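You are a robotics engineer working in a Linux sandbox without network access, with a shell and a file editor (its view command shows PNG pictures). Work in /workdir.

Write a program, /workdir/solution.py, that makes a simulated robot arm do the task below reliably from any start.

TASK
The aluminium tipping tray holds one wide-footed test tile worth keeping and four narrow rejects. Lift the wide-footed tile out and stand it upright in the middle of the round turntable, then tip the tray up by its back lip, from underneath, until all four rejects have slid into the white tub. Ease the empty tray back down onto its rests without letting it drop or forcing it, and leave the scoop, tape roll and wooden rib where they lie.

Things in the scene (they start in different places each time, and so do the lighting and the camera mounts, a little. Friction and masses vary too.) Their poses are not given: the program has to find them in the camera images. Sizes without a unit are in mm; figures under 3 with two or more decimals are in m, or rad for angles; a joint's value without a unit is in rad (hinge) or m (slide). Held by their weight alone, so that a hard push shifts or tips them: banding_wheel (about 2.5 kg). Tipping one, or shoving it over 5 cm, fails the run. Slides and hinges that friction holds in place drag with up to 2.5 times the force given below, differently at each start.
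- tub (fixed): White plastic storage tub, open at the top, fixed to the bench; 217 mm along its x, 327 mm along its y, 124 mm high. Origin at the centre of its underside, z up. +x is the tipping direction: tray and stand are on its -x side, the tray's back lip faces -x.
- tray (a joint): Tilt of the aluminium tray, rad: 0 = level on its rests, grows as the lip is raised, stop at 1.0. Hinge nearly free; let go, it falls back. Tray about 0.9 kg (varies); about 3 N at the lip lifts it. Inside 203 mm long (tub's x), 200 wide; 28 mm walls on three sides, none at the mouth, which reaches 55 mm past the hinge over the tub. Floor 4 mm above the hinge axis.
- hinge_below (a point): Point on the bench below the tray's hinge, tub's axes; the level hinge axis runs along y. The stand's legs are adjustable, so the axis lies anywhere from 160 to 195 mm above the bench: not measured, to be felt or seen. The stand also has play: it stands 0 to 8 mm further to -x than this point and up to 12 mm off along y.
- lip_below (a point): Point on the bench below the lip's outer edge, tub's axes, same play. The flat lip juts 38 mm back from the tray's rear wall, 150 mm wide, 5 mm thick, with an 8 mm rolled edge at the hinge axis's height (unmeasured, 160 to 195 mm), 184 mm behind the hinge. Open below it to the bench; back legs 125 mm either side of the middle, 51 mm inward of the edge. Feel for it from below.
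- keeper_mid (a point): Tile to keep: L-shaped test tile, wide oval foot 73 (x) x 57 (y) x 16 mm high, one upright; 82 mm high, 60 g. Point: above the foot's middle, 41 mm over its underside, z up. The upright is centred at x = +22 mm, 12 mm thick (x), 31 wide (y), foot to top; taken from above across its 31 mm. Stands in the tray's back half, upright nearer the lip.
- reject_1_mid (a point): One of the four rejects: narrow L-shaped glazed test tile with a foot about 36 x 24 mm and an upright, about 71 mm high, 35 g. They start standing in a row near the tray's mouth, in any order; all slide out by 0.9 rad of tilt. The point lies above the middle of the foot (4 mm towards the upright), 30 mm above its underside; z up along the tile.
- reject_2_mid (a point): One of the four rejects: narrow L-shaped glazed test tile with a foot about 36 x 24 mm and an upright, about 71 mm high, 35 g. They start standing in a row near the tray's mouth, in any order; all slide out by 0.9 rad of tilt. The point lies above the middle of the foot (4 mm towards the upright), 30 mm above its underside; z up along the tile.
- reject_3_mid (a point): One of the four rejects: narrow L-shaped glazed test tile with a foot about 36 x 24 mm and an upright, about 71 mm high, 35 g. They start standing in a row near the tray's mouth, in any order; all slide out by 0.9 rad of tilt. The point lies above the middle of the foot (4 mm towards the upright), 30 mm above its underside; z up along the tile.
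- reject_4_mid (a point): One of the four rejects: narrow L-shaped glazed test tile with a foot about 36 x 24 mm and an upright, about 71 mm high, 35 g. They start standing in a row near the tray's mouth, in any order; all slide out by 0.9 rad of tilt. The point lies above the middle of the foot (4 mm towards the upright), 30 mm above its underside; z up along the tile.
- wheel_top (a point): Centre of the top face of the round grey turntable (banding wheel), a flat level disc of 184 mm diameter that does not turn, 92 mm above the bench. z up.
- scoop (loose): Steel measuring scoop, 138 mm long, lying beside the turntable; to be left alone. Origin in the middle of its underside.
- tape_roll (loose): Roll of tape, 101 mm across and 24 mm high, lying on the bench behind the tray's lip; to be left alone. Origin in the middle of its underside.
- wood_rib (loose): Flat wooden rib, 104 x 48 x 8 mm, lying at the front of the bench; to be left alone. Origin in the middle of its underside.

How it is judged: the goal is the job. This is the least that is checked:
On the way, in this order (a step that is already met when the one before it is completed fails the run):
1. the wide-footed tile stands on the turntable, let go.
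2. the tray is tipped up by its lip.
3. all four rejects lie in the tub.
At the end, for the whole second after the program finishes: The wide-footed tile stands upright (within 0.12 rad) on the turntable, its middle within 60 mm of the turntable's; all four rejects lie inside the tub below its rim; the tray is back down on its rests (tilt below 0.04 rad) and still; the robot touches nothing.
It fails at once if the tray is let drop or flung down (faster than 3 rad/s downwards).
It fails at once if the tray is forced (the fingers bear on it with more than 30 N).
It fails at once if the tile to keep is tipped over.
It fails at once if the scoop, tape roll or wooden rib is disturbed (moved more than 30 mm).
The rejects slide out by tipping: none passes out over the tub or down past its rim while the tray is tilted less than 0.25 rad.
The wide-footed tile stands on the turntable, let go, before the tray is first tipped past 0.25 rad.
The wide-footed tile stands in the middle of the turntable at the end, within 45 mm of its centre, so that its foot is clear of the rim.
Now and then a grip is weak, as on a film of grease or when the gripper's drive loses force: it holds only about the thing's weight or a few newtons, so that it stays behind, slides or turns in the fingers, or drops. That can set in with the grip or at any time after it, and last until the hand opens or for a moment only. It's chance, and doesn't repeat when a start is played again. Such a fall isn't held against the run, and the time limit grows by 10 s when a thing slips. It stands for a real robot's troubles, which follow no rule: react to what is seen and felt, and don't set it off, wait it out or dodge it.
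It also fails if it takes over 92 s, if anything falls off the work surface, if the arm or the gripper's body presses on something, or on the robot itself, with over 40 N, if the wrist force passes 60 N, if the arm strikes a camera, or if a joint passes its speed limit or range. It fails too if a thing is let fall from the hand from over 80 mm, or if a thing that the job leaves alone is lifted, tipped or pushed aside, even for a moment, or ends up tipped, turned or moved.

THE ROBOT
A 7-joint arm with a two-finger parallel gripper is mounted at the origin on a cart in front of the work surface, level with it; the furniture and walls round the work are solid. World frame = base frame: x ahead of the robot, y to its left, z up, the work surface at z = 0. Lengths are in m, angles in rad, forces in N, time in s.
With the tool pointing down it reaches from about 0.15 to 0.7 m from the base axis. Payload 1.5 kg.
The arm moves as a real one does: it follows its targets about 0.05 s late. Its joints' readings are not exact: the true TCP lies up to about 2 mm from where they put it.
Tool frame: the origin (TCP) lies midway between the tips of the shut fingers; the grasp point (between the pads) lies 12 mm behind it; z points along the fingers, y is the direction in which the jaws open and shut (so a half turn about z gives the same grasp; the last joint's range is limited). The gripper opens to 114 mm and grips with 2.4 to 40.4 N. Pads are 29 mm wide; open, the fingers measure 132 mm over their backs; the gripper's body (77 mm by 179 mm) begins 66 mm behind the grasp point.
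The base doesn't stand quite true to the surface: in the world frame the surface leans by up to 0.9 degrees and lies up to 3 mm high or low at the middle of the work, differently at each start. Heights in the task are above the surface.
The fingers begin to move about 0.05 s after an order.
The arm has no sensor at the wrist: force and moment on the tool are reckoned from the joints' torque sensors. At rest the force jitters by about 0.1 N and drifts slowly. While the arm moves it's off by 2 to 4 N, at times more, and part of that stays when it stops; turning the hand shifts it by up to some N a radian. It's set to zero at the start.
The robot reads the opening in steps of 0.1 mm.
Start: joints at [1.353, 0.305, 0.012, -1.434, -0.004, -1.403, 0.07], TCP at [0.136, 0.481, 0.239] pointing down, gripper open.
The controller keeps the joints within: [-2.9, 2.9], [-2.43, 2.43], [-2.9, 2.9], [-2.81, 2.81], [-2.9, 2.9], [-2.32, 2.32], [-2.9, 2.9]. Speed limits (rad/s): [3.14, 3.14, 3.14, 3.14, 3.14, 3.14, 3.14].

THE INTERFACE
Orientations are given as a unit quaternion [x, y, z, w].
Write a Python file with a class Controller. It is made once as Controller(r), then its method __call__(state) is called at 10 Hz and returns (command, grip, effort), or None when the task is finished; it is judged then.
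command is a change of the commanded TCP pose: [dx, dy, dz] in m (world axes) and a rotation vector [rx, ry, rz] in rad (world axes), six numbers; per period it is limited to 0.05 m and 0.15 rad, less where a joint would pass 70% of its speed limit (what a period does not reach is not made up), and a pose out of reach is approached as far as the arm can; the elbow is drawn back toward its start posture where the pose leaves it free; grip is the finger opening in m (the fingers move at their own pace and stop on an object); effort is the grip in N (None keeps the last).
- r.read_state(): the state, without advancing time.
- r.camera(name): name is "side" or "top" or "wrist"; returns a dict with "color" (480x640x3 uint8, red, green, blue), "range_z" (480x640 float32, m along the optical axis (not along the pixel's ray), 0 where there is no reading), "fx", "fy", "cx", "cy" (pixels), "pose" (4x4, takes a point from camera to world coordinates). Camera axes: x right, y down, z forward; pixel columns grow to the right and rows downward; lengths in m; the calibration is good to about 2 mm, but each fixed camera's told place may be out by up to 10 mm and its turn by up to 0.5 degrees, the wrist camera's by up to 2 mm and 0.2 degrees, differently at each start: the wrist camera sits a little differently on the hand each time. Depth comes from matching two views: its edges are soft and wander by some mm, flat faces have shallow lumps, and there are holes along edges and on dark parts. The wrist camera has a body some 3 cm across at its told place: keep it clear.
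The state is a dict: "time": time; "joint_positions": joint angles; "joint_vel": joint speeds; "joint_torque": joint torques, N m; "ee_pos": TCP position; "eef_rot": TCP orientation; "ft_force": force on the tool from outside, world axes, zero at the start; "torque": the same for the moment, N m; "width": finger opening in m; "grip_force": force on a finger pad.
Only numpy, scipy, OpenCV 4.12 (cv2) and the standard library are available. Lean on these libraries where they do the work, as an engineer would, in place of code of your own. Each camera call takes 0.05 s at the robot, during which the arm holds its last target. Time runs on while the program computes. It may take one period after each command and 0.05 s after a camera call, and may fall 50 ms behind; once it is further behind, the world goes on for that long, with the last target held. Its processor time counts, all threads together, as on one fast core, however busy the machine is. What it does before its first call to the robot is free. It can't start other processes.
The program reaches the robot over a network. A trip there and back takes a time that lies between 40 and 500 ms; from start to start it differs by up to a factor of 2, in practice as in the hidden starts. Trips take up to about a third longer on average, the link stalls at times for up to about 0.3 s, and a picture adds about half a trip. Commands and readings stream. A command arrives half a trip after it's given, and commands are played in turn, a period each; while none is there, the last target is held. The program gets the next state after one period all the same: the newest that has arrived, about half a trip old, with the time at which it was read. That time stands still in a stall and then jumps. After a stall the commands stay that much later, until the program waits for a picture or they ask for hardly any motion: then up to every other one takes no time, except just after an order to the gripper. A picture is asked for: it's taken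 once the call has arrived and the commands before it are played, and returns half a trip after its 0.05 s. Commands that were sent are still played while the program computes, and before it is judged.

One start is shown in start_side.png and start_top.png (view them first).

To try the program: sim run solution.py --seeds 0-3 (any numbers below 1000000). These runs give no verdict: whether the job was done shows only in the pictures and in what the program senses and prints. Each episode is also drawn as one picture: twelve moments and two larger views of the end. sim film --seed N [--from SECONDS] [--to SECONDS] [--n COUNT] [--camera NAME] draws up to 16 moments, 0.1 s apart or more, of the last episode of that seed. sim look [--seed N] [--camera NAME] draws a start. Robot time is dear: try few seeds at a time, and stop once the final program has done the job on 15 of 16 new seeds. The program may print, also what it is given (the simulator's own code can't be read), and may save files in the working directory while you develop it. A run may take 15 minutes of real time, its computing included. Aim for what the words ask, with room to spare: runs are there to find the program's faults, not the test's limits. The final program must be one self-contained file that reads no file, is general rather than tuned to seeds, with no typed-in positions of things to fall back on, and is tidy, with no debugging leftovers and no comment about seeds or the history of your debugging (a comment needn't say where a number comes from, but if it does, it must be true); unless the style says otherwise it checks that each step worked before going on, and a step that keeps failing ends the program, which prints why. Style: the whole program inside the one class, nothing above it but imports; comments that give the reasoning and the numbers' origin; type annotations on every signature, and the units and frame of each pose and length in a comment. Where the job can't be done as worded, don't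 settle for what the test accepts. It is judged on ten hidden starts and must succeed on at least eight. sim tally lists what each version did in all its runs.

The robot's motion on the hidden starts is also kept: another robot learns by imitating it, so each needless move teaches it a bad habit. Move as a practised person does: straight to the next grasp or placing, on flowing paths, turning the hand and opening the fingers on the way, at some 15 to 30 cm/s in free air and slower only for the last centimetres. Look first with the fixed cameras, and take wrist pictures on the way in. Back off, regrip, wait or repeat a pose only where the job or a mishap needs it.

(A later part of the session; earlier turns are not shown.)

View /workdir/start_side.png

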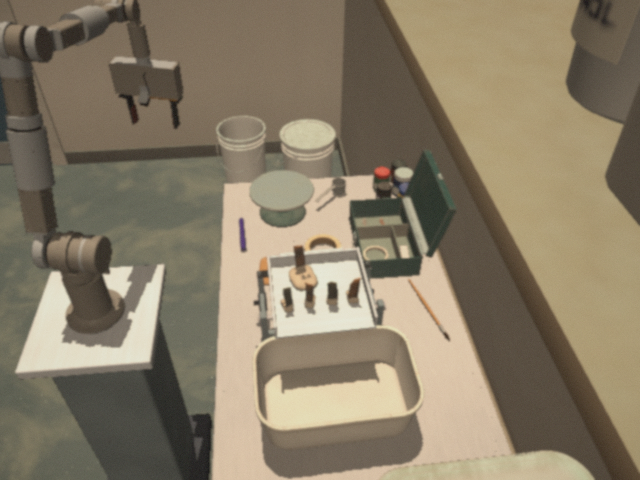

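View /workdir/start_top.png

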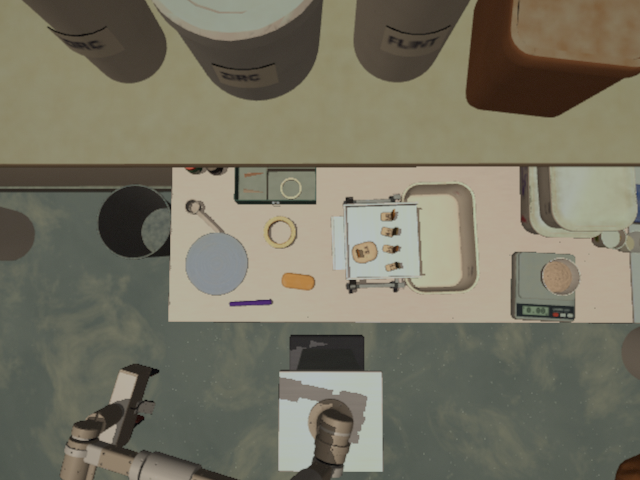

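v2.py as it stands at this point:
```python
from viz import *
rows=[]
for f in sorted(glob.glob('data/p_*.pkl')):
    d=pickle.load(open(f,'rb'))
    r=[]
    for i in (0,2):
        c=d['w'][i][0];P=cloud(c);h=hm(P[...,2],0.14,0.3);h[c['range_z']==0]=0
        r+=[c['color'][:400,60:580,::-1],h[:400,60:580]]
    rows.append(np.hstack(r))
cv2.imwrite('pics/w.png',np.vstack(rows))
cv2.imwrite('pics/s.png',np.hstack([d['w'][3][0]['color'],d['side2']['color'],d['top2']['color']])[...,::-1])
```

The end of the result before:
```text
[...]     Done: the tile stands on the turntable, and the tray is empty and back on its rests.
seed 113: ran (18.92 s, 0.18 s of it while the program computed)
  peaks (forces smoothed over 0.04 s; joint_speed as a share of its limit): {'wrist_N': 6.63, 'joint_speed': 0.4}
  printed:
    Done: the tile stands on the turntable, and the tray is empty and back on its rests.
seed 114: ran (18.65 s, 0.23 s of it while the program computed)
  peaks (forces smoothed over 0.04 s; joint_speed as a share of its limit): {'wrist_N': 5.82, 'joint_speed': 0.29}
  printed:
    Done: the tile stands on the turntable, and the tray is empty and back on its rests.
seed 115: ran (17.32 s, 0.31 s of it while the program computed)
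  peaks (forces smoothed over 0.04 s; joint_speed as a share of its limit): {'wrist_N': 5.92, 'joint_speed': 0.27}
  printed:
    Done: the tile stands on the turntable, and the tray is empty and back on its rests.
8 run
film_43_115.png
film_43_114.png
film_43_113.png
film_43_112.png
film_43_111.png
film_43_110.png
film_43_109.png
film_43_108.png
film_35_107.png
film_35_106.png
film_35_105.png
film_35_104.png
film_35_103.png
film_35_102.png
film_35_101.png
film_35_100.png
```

```bash
cd /workdir; python3 -c "
import cv2,glob,numpy as np
T=[cv2.resize(cv2.imread(glob.glob(f'pics/film_*_{s}.png')[0])[810:1000,740:1100],None,fx=1.9,fy=1.9,interpolation=cv2.INTER_CUBIC) for s in range(100,116)]
for i,t in enumerate(T): cv2.putText(t,str(100+i),(5,25),0,.8,(0,0,255),2)
T+=[T[0]*0]*2
cv2.imwrite('pics/s.png',np.vstack([np.hstack(T[i:i+3]) for i in range(0,18,3)]))"; sim tally; sim film --seed 101 --from 4.5 --to 13.5 --n 16 --camera wrist
```

View /workdir/pics/s.png

```text
version 1, grab.py: 4 runs, on seeds 0-3; peak wrist force 0 N, highest fall 0 mm, largest shift of a thing to be left alone 0 mm
version 2, probe.py: 3 runs, on seeds 0-2; peak wrist force 3 N, highest fall 0 mm, largest shift of a thing to be left alone 0 mm
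version 3, dev.py: 3 runs, on seeds 0-2; peak wrist force 7 N, highest fall 106 mm, largest shift of a thing to be left alone 0 mm
version 4, dev_s.py: 1 runs, on seeds 4; peak wrist force 21 N, highest fall 85 mm, largest shift of a thing to be left alone 0 mm
version 5, dev_d.py: 2 runs, on seeds 5-6; peak wrist force 6 N, highest fall 190 mm, largest shift of a thing to be left alone 4 mm
version 6, dev_d.py: 3 runs, on seeds 6-8; peak wrist force 61 N, highest fall 206 mm, largest shift of a thing to be left alone 32 mm
version 7, dev_d.py: 3 runs, on seeds 6,8-9; peak wrist force 7 N, highest fall 189 mm, largest shift of a thing to be left alone 11 mm
version 8, dev_w.py: 1 runs, on seeds 10; peak wrist force 7 N, highest fall 95 mm, largest shift of a thing to be left alone 0 mm
version 9, dev.py: 6 runs, on seeds 11-16; peak wrist force 11 N, highest fall 131 mm, largest shift of a thing to be left alone 0 mm
version 10, dev_f.py: 1 runs, on seeds 11; peak wrist force 14 N, highest fall 72 mm, largest shift of a thing to be left alone 0 mm
version 11, solution.py as it stands: 16 runs, on seeds 100-115; peak wrist force 7 N, highest fall 116 mm, largest shift of a thing to be left alone 0 mm
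picture: /workdir/pics/part_4_101.png
```

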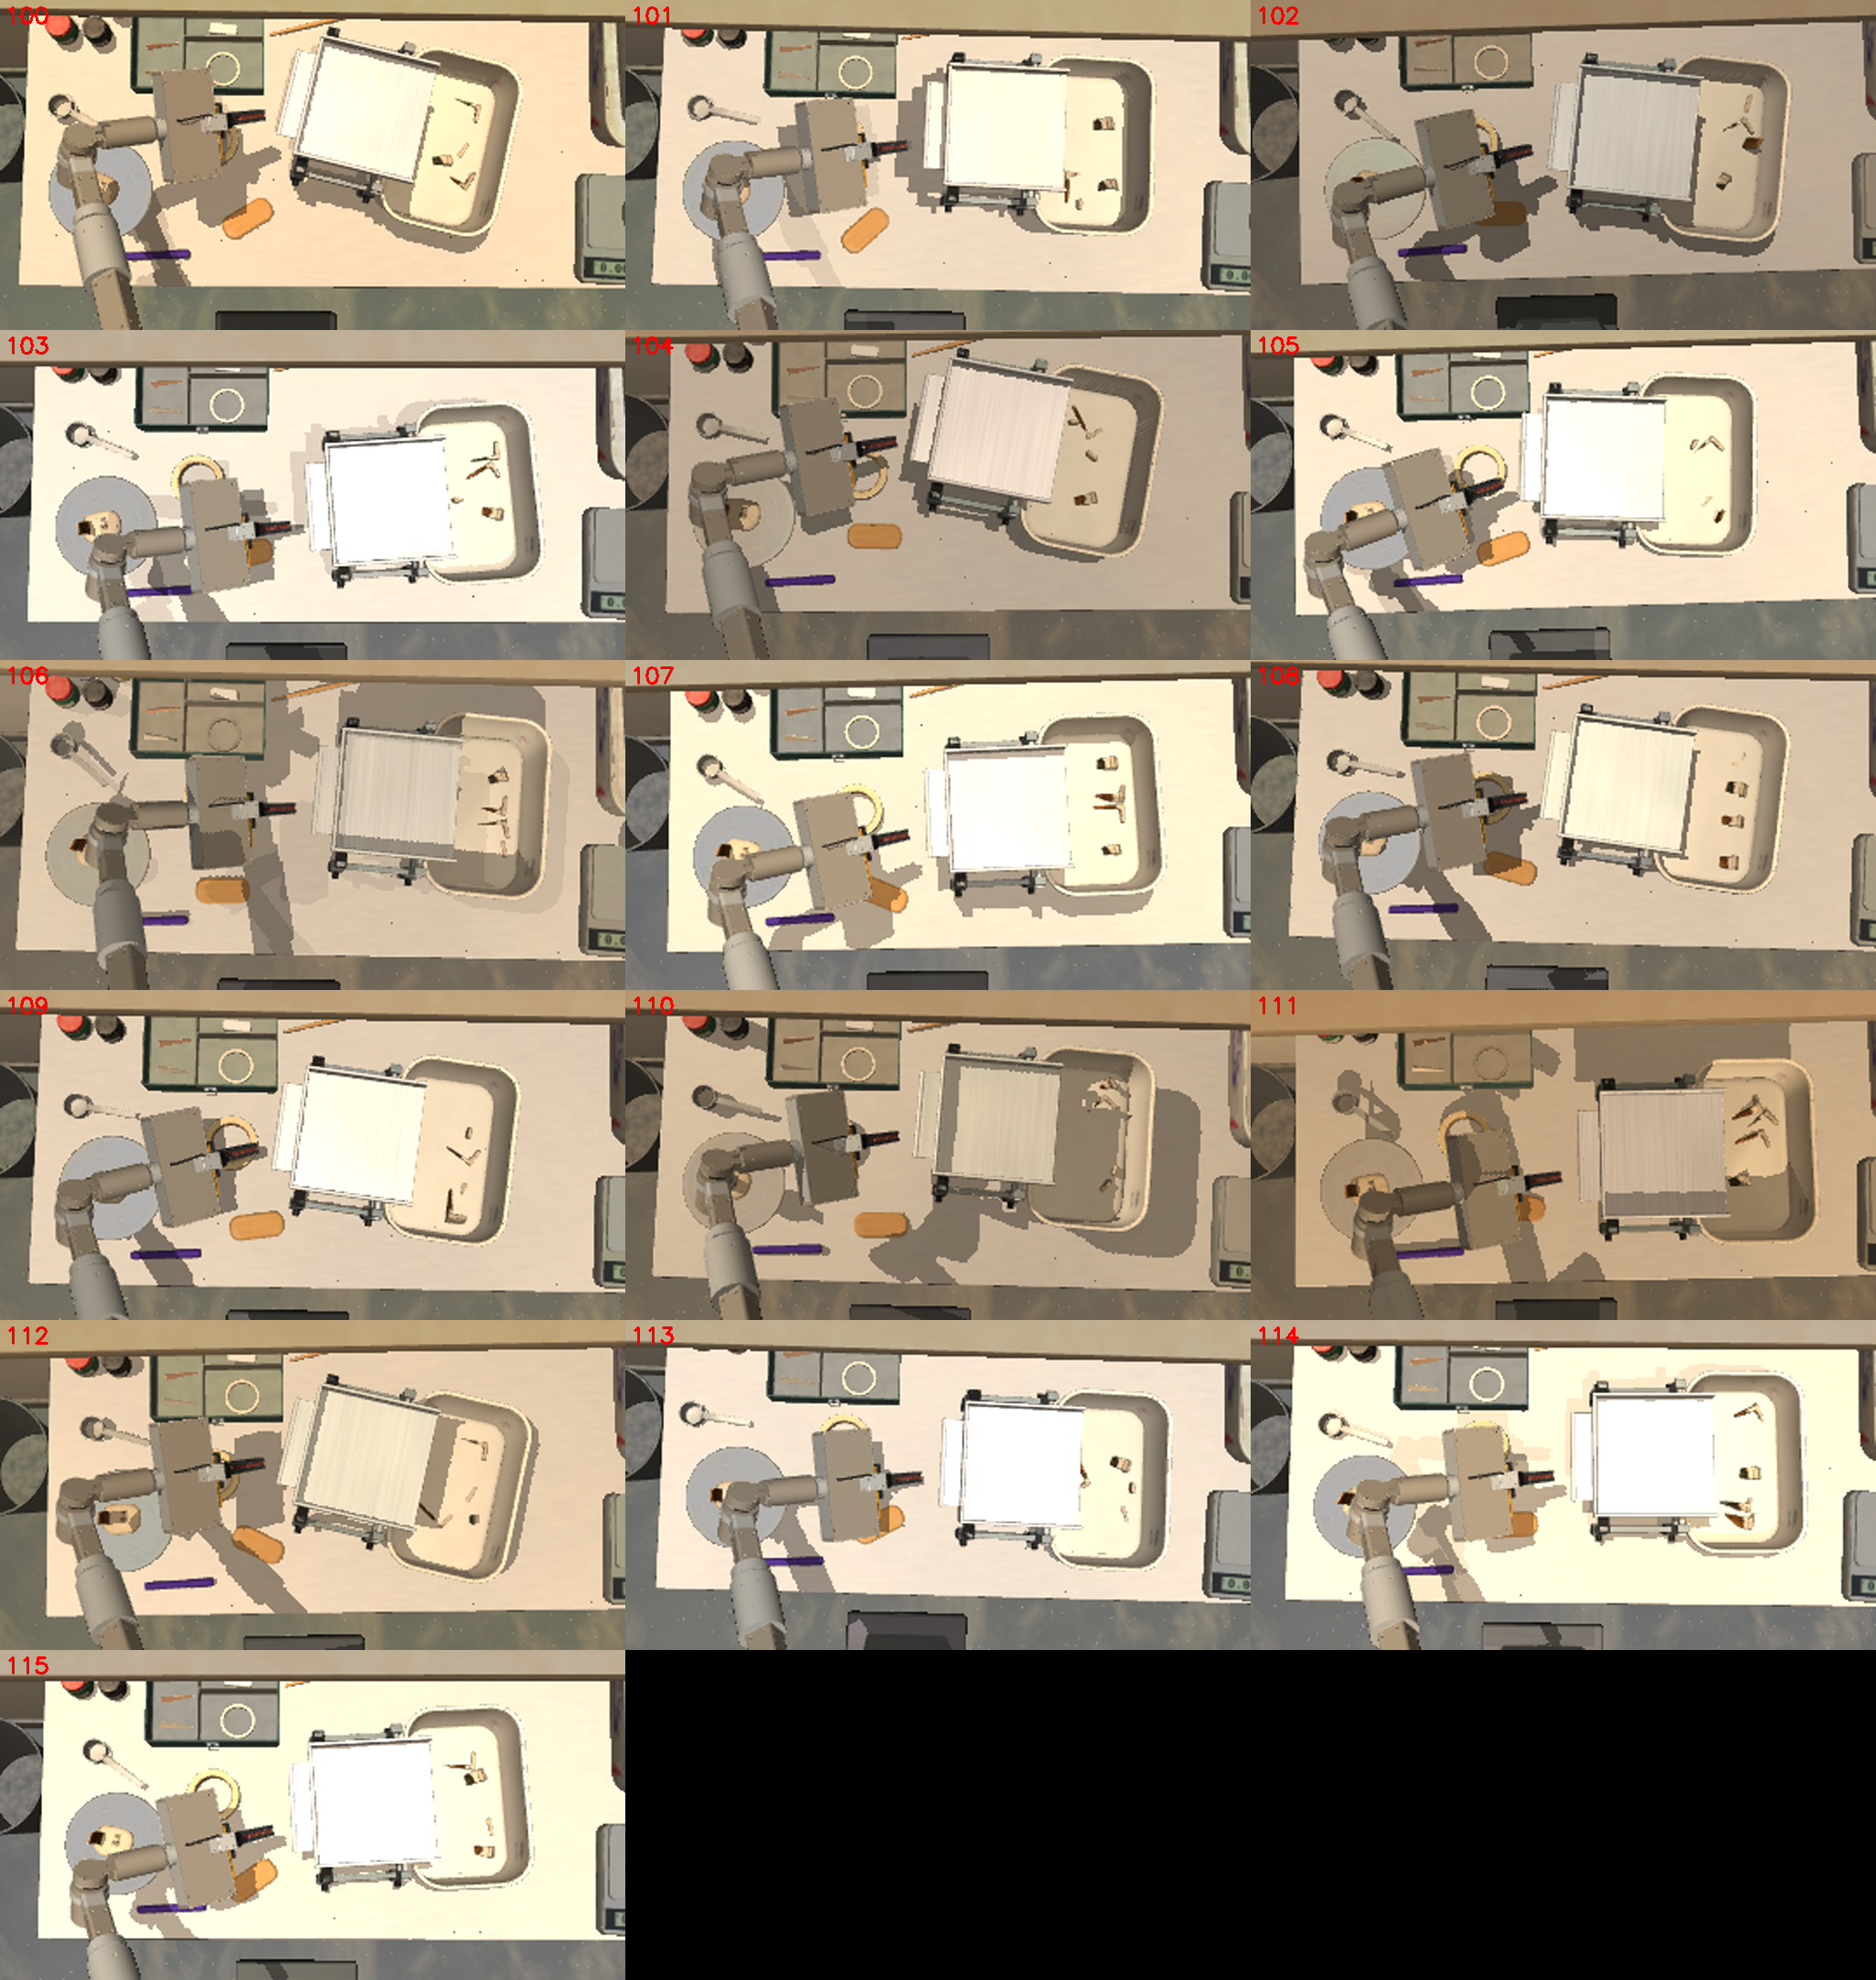

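```bash
cd /workdir; python3 -c "
import cv2,glob,numpy as np
T=[cv2.resize(cv2.imread(glob.glob(f'pics/film_*_{s}.png')[0])[490:580,1000:1110],None,fx=4,fy=4,interpolation=cv2.INTER_CUBIC) for s in range(100,116)]
cv2.imwrite('pics/s.png',np.vstack([np.hstack(T[i:i+4]) for i in range(0,16,4)]))"; sim film --seed 109 --from 13 --to 17.8 --n 6 --camera top
```

View /workdir/pics/s.png

View /workdir/pics/part_4_101.png

```text
picture: /workdir/pics/part_5_109.png
```

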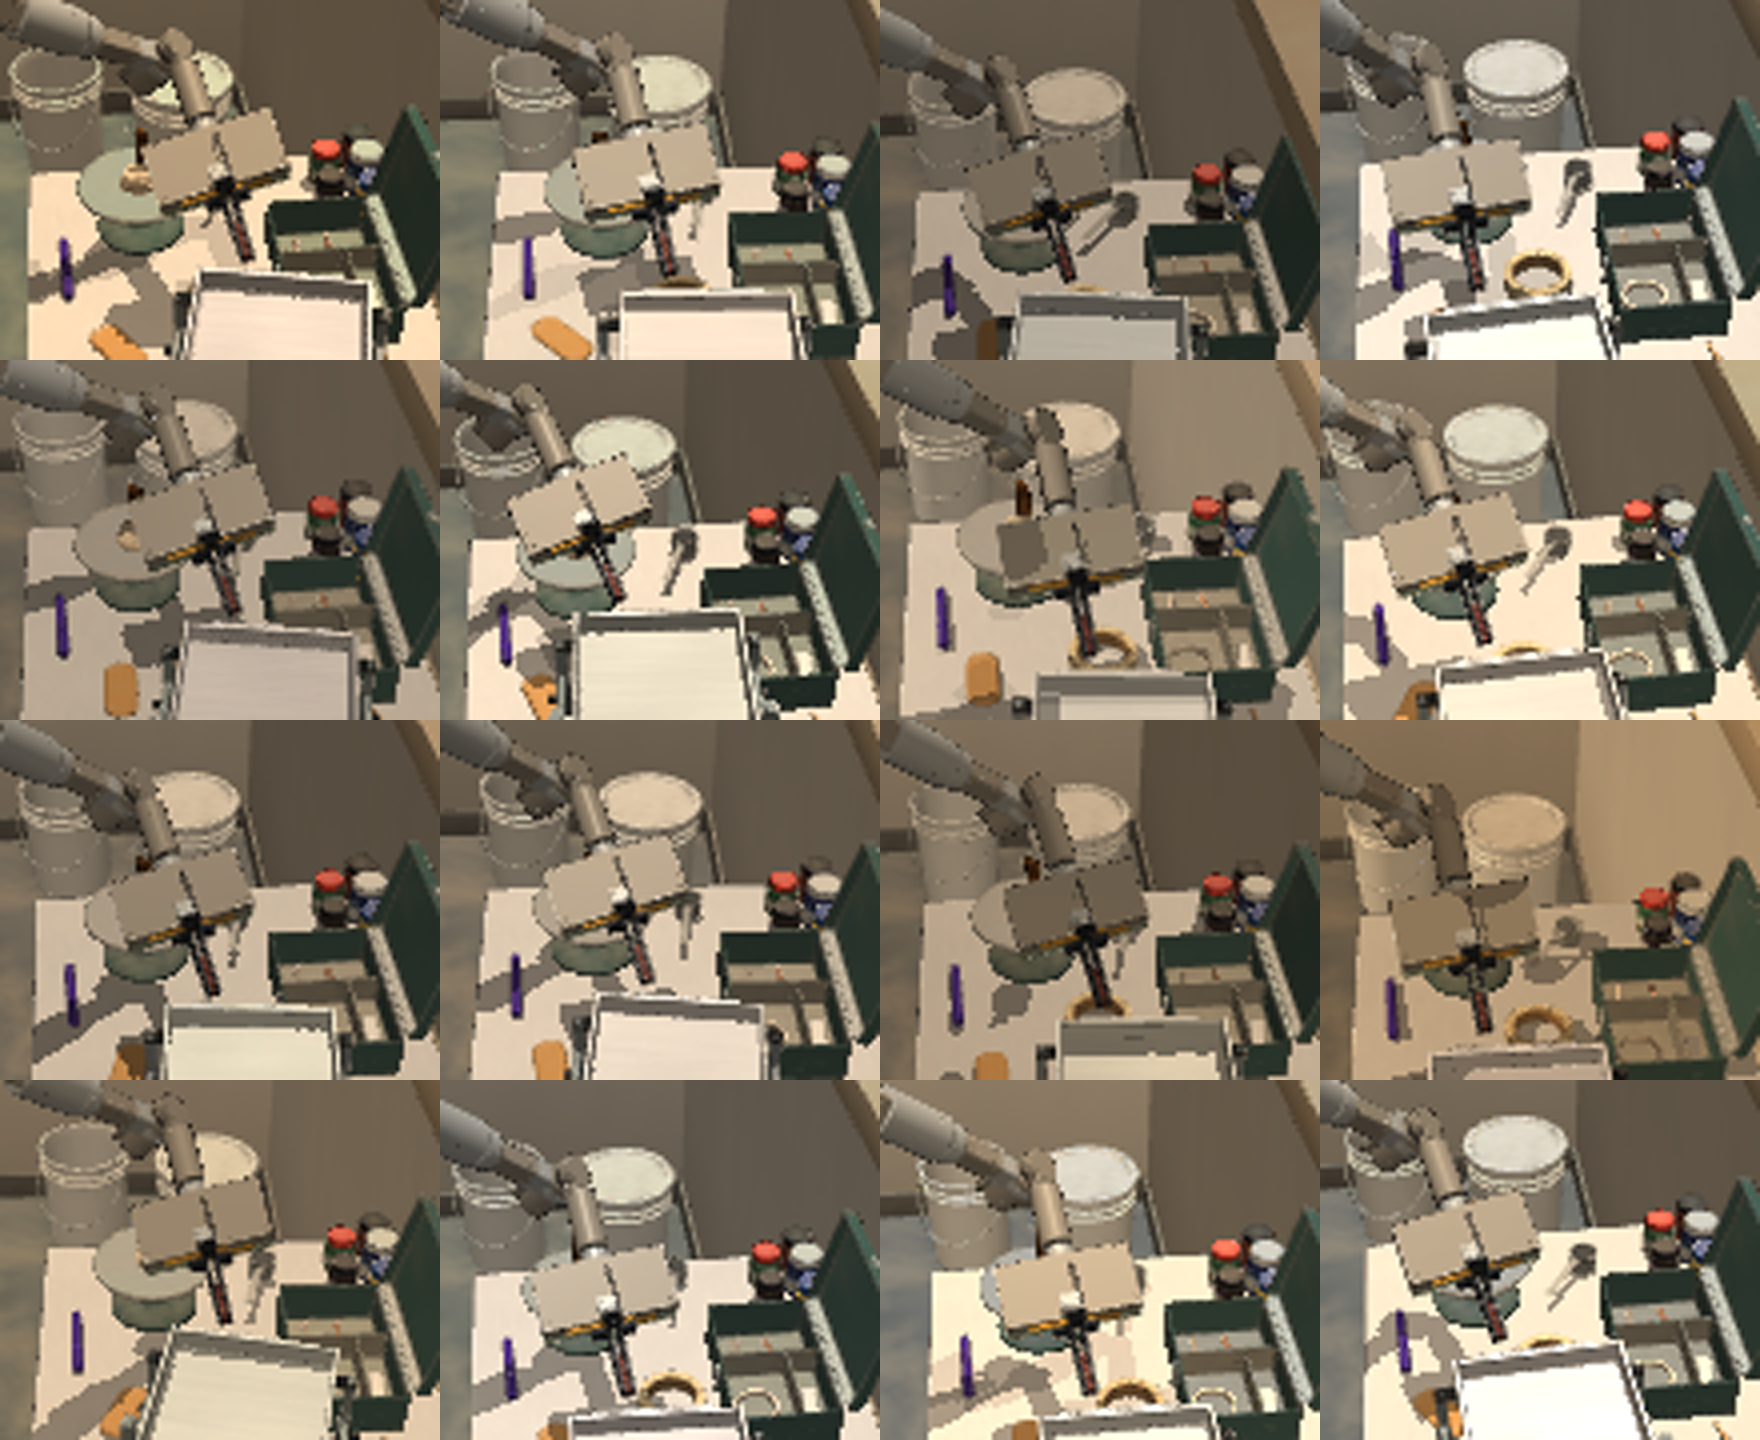

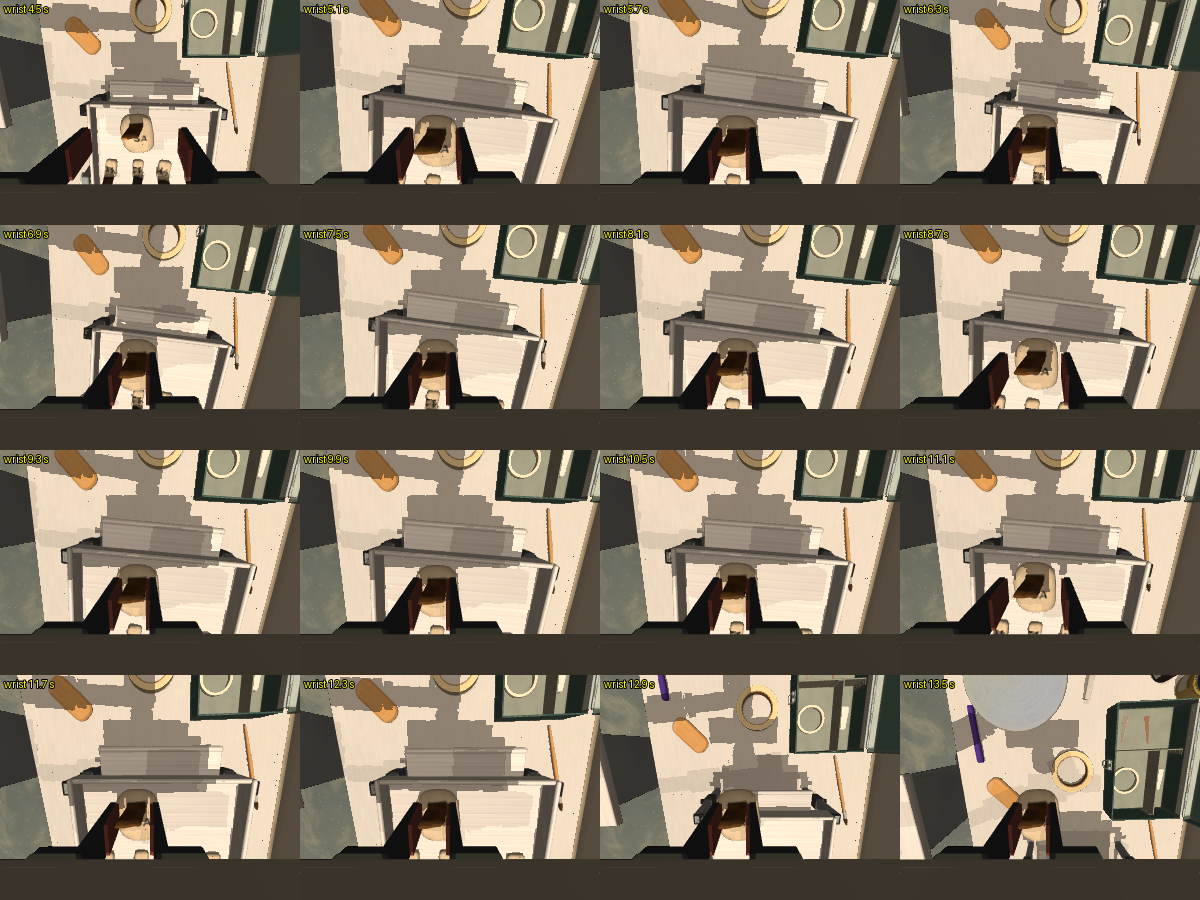

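```bash
cd /workdir; sim film --seed 102 --from 13.5 --to 17.5 --n 6 --camera top; python3 -c "
import cv2,glob,numpy as np
T=[]
for f in ('pics/part_5_109.png',glob.glob('pics/part_*_102.png')[0]):
    i=cv2.imread(f);T.append(np.hstack([cv2.resize(i[r*300+95:r*300+205,c*400+95:c*400+205],None,fx=3,fy=3,interpolation=2) for r in range(2) for c in range(3)]))
cv2.imwrite('pics/s.png',np.vstack(T))"; mkdir -p devtools; mv dev*.py inj*.py v*.py off.py lg.py ed.py probe.py grab.py kin.py ik.py env.py o.npy data devtools/ ; ls; head -9 solution.py
```

View /workdir/pics/s.png

```text
picture: /workdir/pics/part_6_102.png
devtools
pics
solution.py
start_side.png
start_top.png
from collections.abc import Callable, Generator
from typing import Any

import cv2
import numpy as np
from scipy.ndimage import convolve1d
from scipy.optimize import least_squares
from scipy.spatial.transform import Rotation
```

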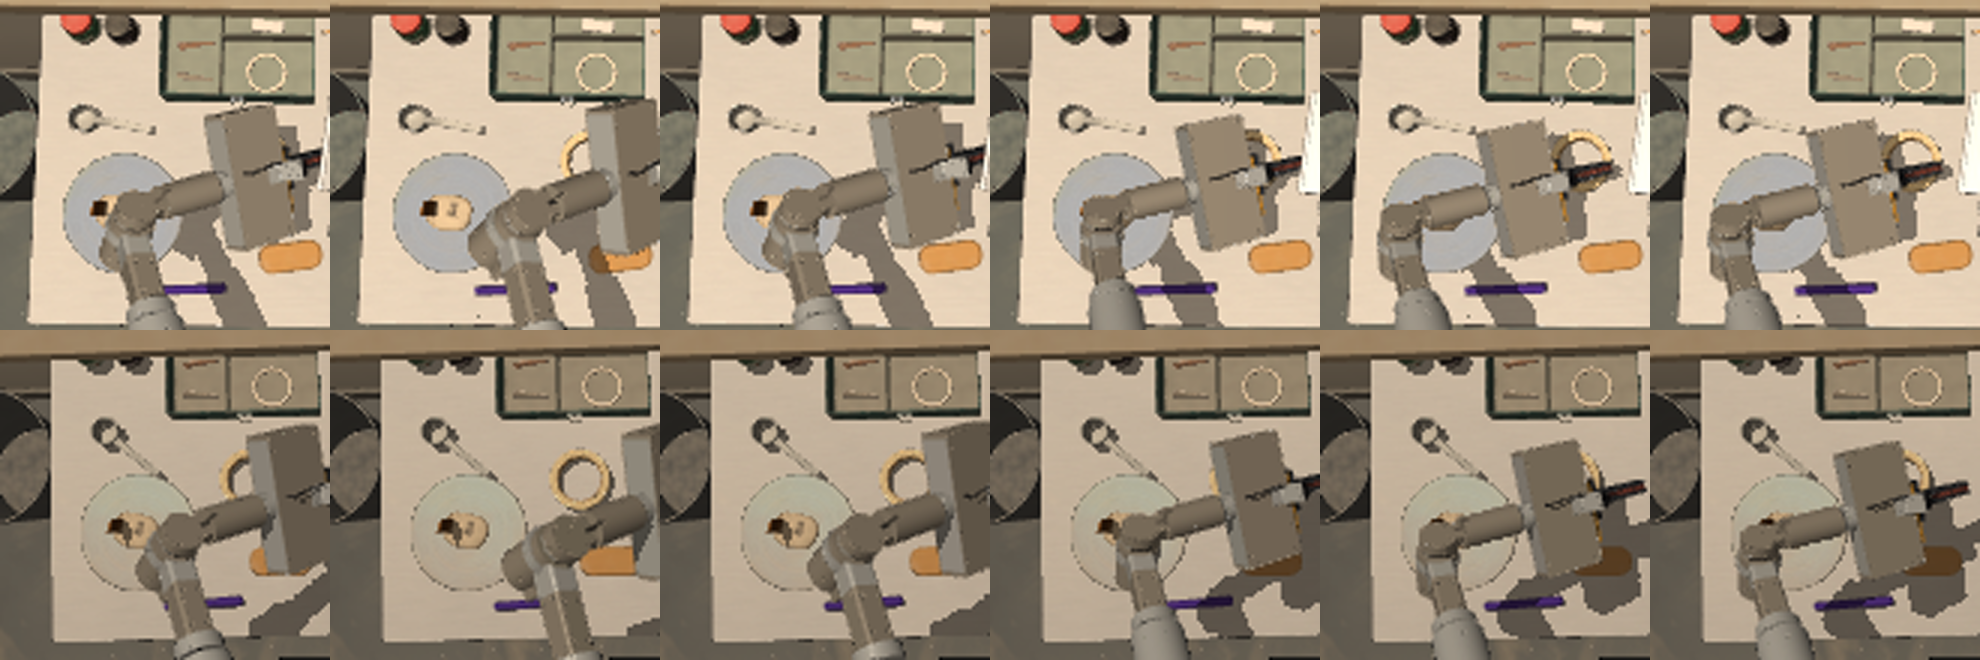

